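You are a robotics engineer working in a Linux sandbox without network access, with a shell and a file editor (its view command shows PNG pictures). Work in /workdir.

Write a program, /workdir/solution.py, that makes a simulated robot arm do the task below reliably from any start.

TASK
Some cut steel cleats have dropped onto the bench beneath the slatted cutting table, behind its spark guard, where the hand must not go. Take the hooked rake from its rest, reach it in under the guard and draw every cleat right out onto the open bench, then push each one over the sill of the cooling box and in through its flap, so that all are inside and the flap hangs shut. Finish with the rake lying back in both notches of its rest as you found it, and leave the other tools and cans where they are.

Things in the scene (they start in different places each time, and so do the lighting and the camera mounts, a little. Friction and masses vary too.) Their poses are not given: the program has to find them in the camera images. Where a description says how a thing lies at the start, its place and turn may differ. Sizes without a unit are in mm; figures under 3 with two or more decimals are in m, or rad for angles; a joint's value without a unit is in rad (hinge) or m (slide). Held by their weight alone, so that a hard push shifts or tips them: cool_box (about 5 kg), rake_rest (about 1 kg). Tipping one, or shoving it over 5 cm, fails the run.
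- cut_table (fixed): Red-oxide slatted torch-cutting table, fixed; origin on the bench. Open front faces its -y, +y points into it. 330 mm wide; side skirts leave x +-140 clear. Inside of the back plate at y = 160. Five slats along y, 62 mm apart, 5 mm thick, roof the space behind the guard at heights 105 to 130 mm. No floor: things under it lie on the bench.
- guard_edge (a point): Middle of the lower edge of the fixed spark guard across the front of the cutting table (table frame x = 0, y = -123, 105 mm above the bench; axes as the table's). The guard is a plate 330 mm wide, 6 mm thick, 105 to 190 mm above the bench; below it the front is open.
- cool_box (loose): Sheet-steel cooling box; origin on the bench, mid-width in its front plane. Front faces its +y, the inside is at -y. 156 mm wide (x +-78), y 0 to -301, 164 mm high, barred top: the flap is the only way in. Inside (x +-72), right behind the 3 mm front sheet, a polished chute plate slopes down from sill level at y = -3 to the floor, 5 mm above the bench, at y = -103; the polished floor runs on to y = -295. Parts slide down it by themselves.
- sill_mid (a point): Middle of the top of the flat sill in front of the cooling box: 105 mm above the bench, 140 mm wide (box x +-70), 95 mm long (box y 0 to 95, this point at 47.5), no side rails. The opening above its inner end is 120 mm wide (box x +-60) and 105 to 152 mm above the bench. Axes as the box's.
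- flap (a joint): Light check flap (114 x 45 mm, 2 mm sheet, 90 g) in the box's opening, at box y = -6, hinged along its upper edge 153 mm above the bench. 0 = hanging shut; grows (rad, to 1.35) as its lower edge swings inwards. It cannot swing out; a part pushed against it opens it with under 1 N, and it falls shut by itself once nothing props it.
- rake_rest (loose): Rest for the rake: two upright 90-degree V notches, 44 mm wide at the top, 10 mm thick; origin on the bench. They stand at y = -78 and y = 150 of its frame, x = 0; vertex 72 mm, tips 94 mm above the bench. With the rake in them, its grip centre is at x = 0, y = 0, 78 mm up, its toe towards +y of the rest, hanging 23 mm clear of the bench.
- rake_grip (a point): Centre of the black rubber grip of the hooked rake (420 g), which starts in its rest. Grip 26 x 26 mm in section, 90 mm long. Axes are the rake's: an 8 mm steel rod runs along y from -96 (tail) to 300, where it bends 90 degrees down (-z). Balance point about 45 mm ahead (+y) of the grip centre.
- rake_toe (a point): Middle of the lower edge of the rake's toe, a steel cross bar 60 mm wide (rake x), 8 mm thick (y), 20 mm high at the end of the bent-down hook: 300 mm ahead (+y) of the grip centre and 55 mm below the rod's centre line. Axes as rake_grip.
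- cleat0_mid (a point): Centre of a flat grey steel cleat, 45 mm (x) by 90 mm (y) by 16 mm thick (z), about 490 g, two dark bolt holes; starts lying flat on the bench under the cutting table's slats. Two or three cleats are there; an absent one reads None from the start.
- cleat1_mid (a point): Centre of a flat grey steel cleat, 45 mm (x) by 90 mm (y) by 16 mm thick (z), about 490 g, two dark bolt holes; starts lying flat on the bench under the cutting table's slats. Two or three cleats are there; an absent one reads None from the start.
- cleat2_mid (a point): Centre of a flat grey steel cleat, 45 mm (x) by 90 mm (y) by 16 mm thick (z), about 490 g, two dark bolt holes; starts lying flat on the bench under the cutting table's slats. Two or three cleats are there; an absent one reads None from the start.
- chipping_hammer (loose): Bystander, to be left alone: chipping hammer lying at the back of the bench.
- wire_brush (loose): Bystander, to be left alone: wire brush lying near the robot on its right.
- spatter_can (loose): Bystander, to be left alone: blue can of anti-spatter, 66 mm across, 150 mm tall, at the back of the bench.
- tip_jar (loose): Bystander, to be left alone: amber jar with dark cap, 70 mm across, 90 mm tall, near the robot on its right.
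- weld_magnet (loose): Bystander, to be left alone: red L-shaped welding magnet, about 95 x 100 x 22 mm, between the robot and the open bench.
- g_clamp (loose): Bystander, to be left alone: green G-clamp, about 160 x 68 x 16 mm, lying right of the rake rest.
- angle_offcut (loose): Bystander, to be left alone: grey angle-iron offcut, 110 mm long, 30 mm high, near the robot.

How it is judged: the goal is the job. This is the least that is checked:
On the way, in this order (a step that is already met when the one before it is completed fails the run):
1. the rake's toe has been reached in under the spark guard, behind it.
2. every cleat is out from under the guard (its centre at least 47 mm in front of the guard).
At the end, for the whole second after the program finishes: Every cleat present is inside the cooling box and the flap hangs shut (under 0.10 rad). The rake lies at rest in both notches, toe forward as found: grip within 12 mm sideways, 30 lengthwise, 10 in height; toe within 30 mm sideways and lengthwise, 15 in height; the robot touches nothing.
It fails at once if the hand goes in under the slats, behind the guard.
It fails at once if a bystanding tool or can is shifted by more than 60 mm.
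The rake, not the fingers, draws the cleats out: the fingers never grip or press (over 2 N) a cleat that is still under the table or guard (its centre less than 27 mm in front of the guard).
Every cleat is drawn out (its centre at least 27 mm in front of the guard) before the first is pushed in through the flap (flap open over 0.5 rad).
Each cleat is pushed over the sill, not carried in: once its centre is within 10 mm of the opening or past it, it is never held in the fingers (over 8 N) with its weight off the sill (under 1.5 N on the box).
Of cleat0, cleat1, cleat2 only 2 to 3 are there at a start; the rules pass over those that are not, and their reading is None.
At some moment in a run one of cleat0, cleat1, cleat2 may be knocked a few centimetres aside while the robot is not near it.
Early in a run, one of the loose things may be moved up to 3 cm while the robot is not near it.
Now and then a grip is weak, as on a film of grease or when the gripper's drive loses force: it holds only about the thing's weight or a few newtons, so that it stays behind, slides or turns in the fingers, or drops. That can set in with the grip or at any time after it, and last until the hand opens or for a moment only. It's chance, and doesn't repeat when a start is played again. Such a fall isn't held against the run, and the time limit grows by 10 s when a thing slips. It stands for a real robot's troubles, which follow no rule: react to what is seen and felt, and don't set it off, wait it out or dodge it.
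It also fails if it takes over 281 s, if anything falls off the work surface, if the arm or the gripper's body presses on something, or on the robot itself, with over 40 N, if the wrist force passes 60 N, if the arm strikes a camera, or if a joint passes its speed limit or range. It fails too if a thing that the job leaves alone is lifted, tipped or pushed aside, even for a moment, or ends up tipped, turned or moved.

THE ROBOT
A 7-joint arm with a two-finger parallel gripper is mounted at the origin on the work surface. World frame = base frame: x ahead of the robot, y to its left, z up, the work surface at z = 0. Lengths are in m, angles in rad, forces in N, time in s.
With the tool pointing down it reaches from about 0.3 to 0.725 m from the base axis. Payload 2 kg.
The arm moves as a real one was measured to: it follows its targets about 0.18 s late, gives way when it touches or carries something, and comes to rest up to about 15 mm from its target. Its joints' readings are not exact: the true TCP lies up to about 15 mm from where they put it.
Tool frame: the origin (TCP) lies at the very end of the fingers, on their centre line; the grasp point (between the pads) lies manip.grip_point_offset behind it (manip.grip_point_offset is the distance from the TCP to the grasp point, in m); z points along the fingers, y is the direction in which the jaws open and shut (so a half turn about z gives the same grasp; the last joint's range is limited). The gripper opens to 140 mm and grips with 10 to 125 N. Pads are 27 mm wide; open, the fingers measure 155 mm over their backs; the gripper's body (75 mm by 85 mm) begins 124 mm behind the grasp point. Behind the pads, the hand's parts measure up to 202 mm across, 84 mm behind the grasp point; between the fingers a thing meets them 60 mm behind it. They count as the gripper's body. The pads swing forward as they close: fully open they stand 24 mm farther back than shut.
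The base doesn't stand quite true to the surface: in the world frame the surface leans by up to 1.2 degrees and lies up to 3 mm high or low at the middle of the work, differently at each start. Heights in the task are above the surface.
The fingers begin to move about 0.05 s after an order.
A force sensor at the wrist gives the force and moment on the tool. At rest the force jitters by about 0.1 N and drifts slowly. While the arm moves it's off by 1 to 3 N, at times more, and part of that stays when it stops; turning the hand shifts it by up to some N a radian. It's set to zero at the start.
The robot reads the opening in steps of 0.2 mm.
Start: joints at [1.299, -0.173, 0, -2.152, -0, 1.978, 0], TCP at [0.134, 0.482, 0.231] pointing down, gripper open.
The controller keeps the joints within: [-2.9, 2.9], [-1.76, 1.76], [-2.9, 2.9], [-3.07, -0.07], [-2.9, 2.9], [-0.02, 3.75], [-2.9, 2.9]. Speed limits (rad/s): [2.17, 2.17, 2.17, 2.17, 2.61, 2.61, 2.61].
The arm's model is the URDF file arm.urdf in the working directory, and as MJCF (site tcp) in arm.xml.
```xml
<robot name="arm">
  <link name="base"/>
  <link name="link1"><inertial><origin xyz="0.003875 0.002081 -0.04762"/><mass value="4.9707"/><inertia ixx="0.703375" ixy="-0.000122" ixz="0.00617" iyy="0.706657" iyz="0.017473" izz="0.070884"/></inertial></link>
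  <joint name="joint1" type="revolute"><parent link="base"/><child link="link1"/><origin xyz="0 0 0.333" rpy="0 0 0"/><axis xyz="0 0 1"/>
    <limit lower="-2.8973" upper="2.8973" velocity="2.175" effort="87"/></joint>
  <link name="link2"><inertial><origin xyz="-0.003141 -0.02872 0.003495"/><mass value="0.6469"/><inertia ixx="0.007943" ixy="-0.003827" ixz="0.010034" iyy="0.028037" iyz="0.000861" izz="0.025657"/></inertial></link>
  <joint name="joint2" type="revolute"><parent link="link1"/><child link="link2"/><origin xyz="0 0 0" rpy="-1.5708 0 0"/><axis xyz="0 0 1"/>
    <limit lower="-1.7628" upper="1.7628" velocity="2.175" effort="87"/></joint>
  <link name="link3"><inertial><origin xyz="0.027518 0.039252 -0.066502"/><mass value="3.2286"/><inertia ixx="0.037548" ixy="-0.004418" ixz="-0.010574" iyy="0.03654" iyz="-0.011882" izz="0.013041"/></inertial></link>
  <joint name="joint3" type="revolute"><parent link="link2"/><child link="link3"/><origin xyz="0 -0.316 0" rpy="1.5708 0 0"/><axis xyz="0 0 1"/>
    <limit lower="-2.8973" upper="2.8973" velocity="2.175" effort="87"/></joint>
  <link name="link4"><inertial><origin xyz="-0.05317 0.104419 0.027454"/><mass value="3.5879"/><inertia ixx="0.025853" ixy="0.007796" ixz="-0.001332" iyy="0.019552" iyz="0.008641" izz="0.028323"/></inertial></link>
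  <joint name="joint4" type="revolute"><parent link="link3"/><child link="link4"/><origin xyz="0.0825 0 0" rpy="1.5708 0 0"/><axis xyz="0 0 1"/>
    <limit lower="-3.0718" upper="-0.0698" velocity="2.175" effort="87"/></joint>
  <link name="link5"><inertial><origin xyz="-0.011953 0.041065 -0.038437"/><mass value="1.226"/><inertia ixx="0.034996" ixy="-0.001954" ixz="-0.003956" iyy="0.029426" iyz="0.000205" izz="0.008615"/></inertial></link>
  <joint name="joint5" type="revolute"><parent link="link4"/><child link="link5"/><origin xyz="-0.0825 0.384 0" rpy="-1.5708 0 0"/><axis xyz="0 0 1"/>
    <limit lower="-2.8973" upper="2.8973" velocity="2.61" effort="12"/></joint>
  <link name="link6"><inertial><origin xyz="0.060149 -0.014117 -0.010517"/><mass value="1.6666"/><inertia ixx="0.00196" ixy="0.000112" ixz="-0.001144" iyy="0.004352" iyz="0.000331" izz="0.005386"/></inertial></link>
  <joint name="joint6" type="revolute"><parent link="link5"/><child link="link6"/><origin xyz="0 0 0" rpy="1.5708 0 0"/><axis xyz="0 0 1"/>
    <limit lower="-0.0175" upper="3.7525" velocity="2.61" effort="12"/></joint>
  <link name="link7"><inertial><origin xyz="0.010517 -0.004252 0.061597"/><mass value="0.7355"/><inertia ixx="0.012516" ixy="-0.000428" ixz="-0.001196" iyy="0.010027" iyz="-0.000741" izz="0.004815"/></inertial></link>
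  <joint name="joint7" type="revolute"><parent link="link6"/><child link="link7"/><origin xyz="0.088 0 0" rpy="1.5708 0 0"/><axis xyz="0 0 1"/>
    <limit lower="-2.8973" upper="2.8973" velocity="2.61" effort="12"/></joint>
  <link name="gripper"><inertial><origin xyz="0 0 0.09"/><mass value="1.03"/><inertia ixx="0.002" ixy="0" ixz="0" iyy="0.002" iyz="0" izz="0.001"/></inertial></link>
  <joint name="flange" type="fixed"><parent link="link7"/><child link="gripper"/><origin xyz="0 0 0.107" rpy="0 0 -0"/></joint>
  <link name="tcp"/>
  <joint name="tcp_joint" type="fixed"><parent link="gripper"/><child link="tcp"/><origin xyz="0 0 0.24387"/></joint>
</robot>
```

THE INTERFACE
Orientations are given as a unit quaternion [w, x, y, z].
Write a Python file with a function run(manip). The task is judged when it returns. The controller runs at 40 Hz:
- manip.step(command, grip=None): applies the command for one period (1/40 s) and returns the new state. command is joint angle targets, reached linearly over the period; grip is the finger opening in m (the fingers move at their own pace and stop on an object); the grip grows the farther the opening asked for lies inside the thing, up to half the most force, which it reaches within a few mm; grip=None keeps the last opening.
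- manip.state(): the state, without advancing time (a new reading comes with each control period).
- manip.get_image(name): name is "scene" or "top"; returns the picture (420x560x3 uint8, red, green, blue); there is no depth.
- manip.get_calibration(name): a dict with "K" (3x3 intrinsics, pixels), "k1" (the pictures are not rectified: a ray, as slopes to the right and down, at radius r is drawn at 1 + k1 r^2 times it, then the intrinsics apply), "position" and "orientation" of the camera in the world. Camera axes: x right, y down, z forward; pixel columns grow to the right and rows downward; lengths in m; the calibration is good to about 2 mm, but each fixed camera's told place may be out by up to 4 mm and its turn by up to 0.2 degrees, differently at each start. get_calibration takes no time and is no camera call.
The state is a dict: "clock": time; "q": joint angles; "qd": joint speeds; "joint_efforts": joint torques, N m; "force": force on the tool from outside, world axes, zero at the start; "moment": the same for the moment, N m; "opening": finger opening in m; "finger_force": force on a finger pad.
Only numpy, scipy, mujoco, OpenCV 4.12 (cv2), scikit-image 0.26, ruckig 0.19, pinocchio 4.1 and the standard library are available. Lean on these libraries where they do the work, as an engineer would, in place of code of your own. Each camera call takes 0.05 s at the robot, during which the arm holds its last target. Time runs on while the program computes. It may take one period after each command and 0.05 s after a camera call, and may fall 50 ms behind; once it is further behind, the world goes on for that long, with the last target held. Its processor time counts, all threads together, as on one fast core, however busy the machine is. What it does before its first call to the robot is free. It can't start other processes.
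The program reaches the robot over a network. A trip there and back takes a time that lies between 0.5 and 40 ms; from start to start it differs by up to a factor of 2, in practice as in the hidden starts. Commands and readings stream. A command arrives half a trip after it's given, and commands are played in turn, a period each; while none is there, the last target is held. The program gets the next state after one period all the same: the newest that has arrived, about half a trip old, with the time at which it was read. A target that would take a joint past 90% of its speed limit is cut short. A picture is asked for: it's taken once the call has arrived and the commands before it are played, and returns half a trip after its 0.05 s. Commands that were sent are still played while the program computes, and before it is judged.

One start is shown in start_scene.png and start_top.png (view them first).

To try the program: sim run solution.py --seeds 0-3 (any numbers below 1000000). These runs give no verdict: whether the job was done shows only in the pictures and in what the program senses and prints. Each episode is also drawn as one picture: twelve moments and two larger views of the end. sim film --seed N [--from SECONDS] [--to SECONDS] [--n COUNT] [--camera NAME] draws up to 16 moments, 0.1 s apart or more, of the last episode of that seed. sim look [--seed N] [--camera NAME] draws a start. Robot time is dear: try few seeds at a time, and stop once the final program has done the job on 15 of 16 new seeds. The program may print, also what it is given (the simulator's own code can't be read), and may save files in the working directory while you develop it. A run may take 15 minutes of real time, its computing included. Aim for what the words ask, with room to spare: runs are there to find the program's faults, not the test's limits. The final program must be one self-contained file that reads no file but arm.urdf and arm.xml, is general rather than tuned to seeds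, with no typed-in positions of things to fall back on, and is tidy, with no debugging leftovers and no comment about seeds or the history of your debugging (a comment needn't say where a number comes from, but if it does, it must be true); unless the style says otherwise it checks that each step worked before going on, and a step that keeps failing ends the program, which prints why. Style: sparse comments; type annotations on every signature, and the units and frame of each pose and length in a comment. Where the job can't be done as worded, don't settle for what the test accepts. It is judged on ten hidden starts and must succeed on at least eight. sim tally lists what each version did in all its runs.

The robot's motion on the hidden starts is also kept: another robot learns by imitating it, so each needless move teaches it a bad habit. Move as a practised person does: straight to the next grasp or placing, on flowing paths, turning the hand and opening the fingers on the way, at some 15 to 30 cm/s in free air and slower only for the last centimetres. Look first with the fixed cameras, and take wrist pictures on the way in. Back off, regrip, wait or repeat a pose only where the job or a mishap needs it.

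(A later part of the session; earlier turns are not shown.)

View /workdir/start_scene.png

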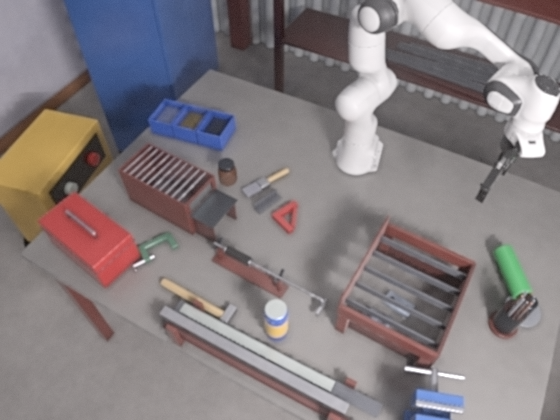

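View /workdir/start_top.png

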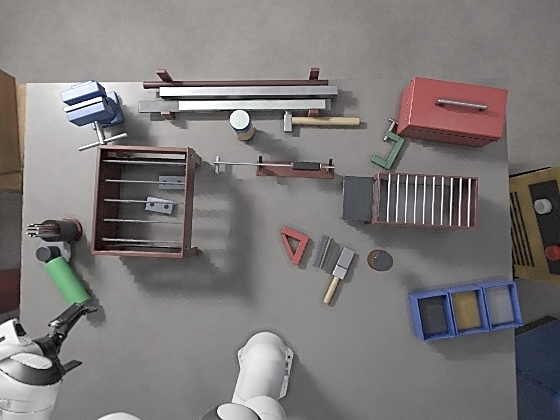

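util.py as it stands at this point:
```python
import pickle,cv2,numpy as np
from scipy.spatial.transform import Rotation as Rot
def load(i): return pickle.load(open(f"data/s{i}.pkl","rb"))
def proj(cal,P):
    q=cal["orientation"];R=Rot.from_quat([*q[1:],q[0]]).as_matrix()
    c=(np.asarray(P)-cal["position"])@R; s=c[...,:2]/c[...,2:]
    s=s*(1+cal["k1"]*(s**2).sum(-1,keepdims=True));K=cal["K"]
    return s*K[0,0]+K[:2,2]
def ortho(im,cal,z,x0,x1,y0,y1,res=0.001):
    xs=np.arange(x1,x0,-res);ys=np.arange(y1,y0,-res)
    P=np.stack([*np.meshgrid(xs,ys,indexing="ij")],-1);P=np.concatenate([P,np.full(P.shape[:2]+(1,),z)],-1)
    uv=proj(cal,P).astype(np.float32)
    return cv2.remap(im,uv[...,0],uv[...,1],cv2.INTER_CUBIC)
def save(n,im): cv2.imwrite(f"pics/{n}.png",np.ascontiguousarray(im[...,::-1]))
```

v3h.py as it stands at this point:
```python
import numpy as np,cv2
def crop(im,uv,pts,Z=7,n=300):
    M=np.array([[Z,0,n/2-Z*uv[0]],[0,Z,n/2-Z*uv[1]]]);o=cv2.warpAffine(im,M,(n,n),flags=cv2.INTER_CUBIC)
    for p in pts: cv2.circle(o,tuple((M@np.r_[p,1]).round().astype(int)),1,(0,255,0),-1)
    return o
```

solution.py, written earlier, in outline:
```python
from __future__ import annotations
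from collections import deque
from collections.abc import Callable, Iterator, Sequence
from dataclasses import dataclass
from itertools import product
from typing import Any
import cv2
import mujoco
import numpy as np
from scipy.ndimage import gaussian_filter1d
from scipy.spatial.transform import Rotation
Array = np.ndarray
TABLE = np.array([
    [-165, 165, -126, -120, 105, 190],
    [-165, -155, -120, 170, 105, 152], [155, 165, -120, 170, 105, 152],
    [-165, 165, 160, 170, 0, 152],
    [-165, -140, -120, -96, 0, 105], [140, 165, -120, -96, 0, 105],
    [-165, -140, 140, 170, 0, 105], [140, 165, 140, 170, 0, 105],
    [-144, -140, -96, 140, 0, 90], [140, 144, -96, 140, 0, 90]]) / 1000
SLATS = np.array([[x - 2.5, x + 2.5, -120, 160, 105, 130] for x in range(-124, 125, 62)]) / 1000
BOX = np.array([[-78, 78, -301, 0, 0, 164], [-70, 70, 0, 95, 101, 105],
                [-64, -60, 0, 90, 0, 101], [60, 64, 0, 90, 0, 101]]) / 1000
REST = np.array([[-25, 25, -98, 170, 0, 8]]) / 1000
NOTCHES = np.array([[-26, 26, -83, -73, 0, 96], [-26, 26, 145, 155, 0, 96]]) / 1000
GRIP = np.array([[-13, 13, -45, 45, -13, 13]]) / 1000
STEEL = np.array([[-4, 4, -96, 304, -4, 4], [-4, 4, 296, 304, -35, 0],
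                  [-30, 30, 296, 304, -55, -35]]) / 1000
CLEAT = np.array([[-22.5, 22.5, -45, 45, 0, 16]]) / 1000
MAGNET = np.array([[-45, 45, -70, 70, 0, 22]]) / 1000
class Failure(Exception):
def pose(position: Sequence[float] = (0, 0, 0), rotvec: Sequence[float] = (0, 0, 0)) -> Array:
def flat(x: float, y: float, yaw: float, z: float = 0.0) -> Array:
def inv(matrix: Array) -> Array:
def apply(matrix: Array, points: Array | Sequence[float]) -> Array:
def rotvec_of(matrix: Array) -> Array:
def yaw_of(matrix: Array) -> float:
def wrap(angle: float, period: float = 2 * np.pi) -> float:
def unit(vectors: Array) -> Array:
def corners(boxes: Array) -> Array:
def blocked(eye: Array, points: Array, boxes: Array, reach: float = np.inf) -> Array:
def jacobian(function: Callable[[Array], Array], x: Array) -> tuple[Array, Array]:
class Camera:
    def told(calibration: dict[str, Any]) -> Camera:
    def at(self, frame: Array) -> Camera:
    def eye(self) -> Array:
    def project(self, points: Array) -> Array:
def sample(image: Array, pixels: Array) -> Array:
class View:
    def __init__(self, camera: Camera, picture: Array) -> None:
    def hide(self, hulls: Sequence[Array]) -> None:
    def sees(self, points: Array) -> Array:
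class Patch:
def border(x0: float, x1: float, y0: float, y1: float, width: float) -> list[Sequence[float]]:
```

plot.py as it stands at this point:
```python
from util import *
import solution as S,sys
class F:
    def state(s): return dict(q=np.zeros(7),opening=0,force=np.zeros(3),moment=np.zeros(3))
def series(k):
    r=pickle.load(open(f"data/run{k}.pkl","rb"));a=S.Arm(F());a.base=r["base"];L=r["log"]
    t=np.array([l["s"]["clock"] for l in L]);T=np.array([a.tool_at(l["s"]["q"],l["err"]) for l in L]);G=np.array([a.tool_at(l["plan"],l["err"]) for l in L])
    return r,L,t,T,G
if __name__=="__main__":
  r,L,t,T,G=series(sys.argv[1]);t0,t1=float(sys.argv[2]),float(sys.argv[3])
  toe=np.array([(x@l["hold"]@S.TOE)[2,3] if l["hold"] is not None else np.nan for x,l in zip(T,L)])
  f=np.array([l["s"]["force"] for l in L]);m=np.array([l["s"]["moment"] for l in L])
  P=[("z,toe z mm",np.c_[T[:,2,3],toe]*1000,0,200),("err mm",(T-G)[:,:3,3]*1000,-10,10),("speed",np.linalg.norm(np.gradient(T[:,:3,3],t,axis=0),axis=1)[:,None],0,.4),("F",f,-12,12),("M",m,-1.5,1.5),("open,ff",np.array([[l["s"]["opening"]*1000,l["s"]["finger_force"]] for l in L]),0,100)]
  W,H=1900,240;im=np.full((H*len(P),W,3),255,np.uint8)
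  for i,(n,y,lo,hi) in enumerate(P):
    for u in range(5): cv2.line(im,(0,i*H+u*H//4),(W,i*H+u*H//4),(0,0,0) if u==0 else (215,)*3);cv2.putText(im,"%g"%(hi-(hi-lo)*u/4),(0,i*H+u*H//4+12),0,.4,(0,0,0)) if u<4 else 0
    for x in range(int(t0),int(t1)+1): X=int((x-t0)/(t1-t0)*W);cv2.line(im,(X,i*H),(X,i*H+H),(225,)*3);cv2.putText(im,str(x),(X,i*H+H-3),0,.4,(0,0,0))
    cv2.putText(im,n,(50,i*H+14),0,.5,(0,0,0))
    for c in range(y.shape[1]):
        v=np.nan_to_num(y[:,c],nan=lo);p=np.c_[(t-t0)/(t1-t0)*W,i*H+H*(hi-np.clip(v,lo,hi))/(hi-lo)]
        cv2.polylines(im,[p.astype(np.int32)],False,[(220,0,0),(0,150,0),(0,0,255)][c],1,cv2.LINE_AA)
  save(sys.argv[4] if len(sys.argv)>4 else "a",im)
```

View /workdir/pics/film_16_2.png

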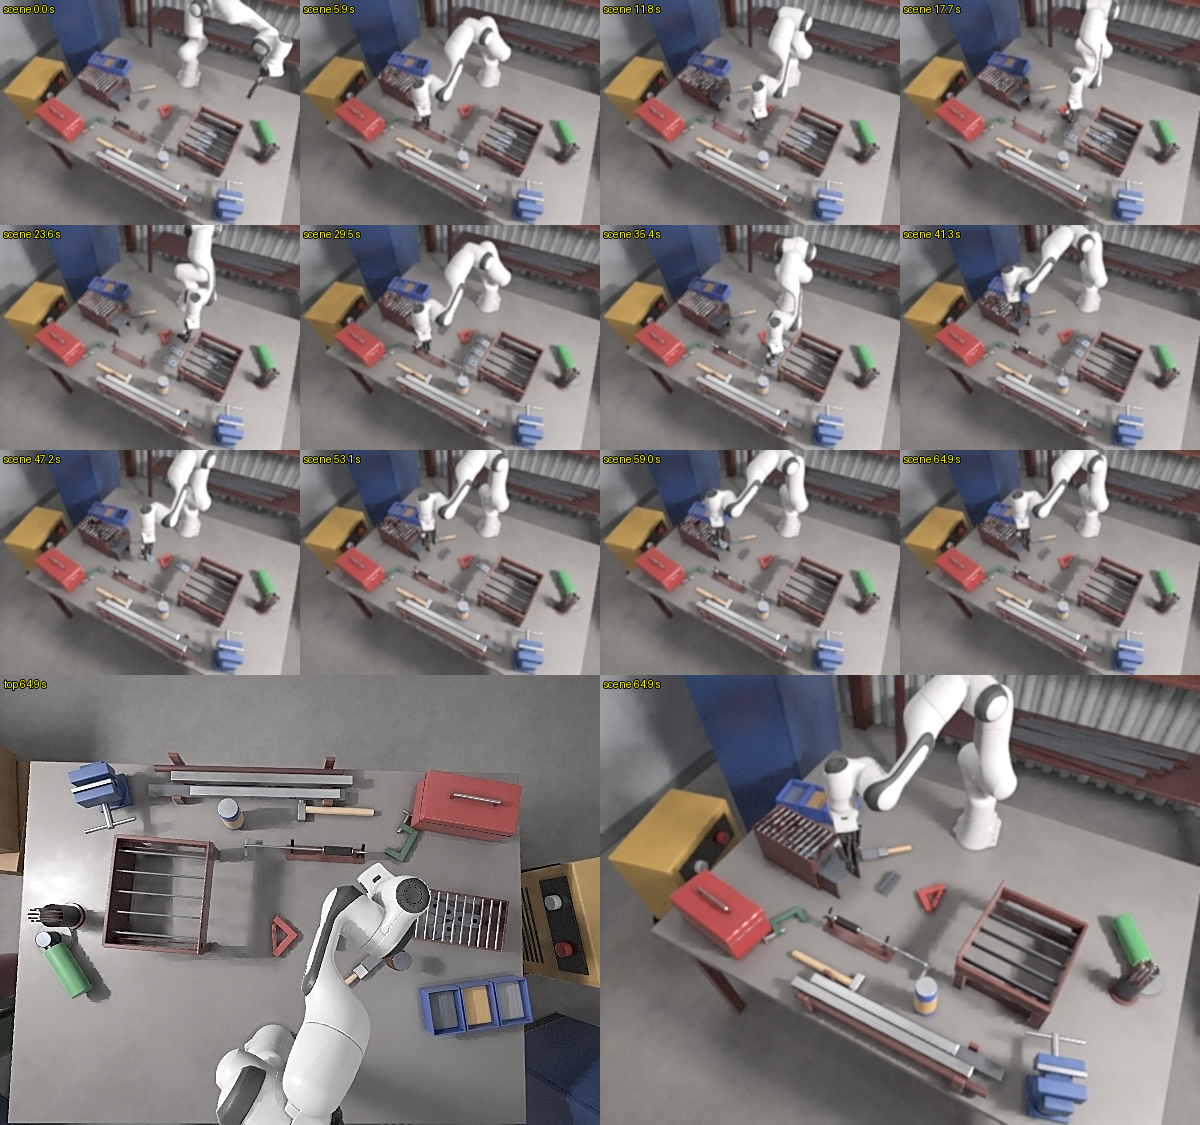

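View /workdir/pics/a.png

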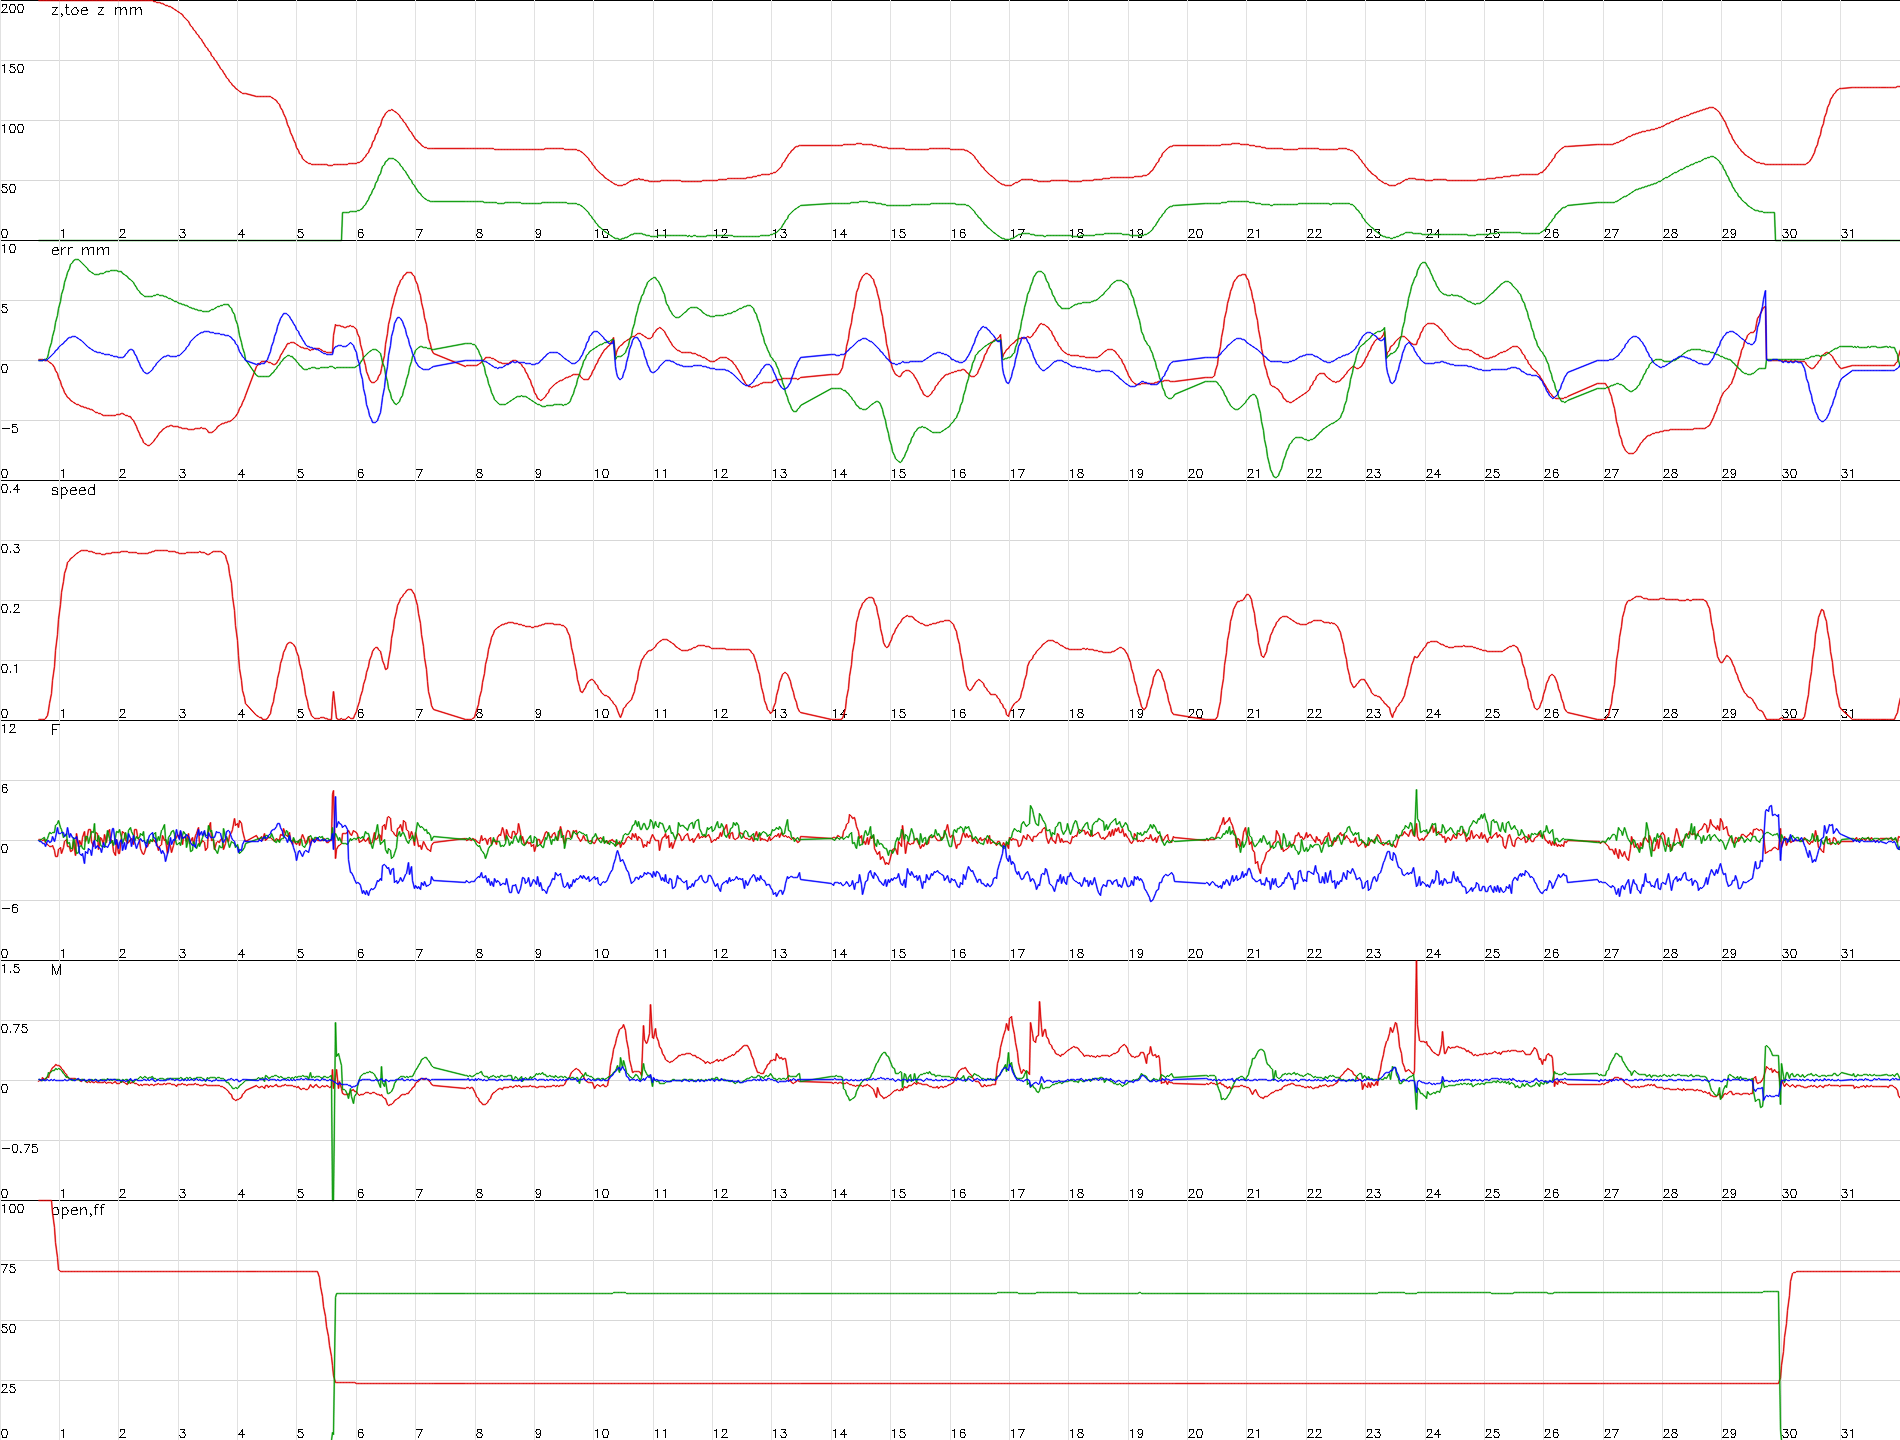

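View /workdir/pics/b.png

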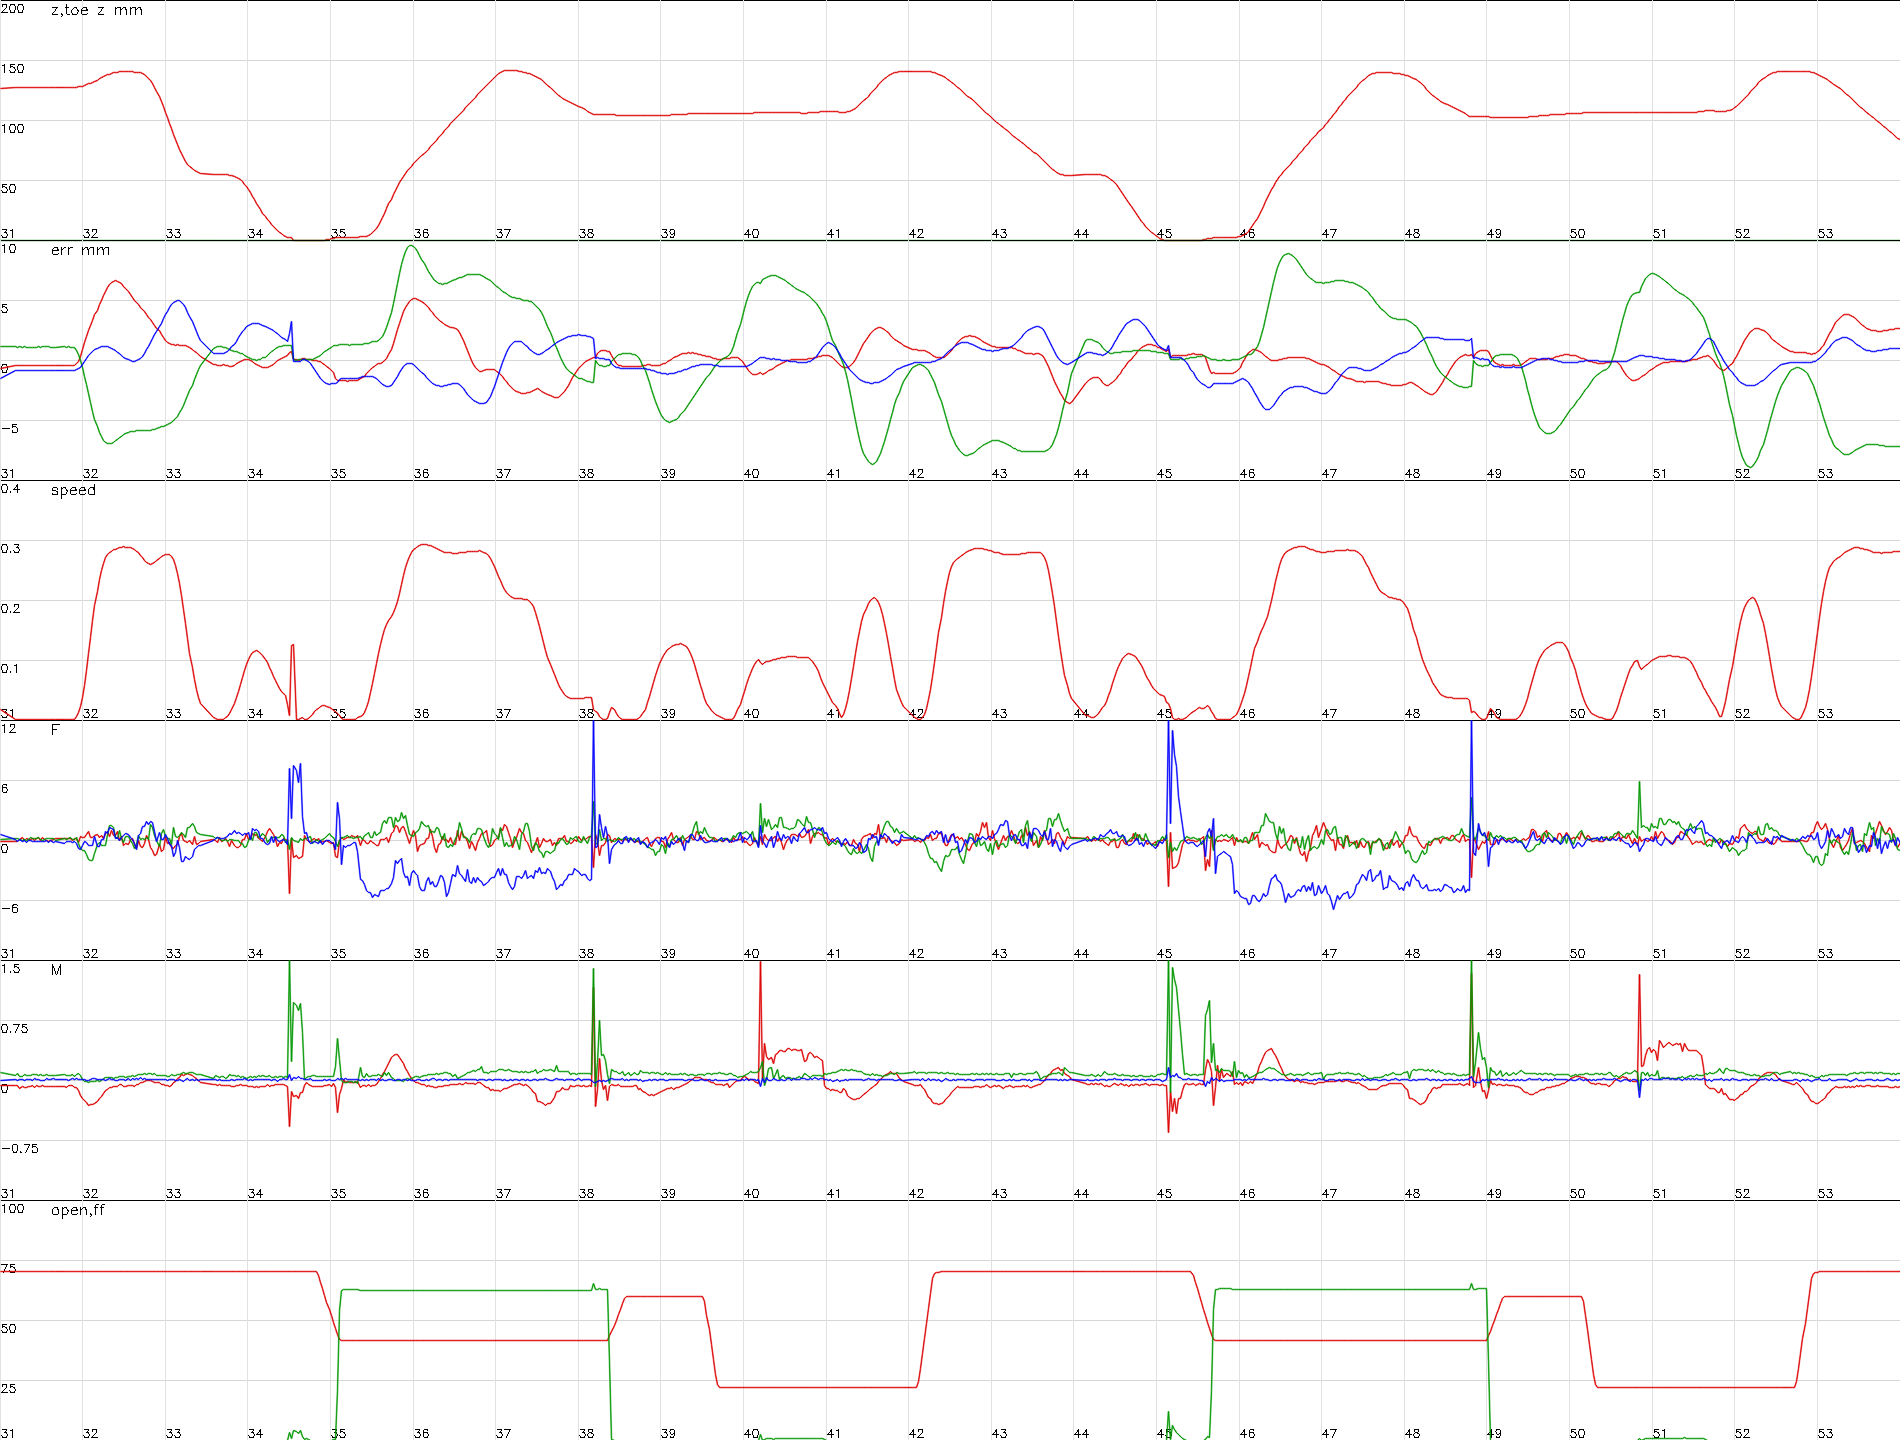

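```bash
cd /workdir; cat > pics.py <<'E'
from util import *
from v3h import crop
import solution as S,sys
def run(k):
    r=pickle.load(open(f"data/run{k}.pkl","rb"))
    r["C"]={n:S.Camera.told(r["cal"][n]).at(r["cams"][n]) for n in r["cal"]};return r
if __name__=="__main__":
    r=run(sys.argv[1]);box=r["pics"][-1]["box"];T=[]
    for p in r["pics"]:
        if p["n"]=="scene":
            o=crop(p["im"],r["C"]["scene"].project(S.apply(box,[0,0,.12])),[],4.5,450);cv2.putText(o,"%.1f"%p["s"]["clock"],(5,20),0,.7,(255,255,0));T.append(o)
    T=T[:1]+T[-7:]
    save("a",np.vstack([np.hstack(T[i:i+4]) for i in (0,4)]))
E
python pics.py 2; sim film --seed 2 --from 61 --to 64.5 --n 12 --camera scene; python -c "
import cv2;im=cv2.imread('pics/film_16_2.png');cv2.imwrite('pics/b.png',cv2.resize(im[850:980,380:530],None,fx=7,fy=7,interpolation=cv2.INTER_CUBIC))"
```

View /workdir/pics/a.png

View /workdir/pics/b.png

```text
picture: /workdir/pics/part_0_2.png
```

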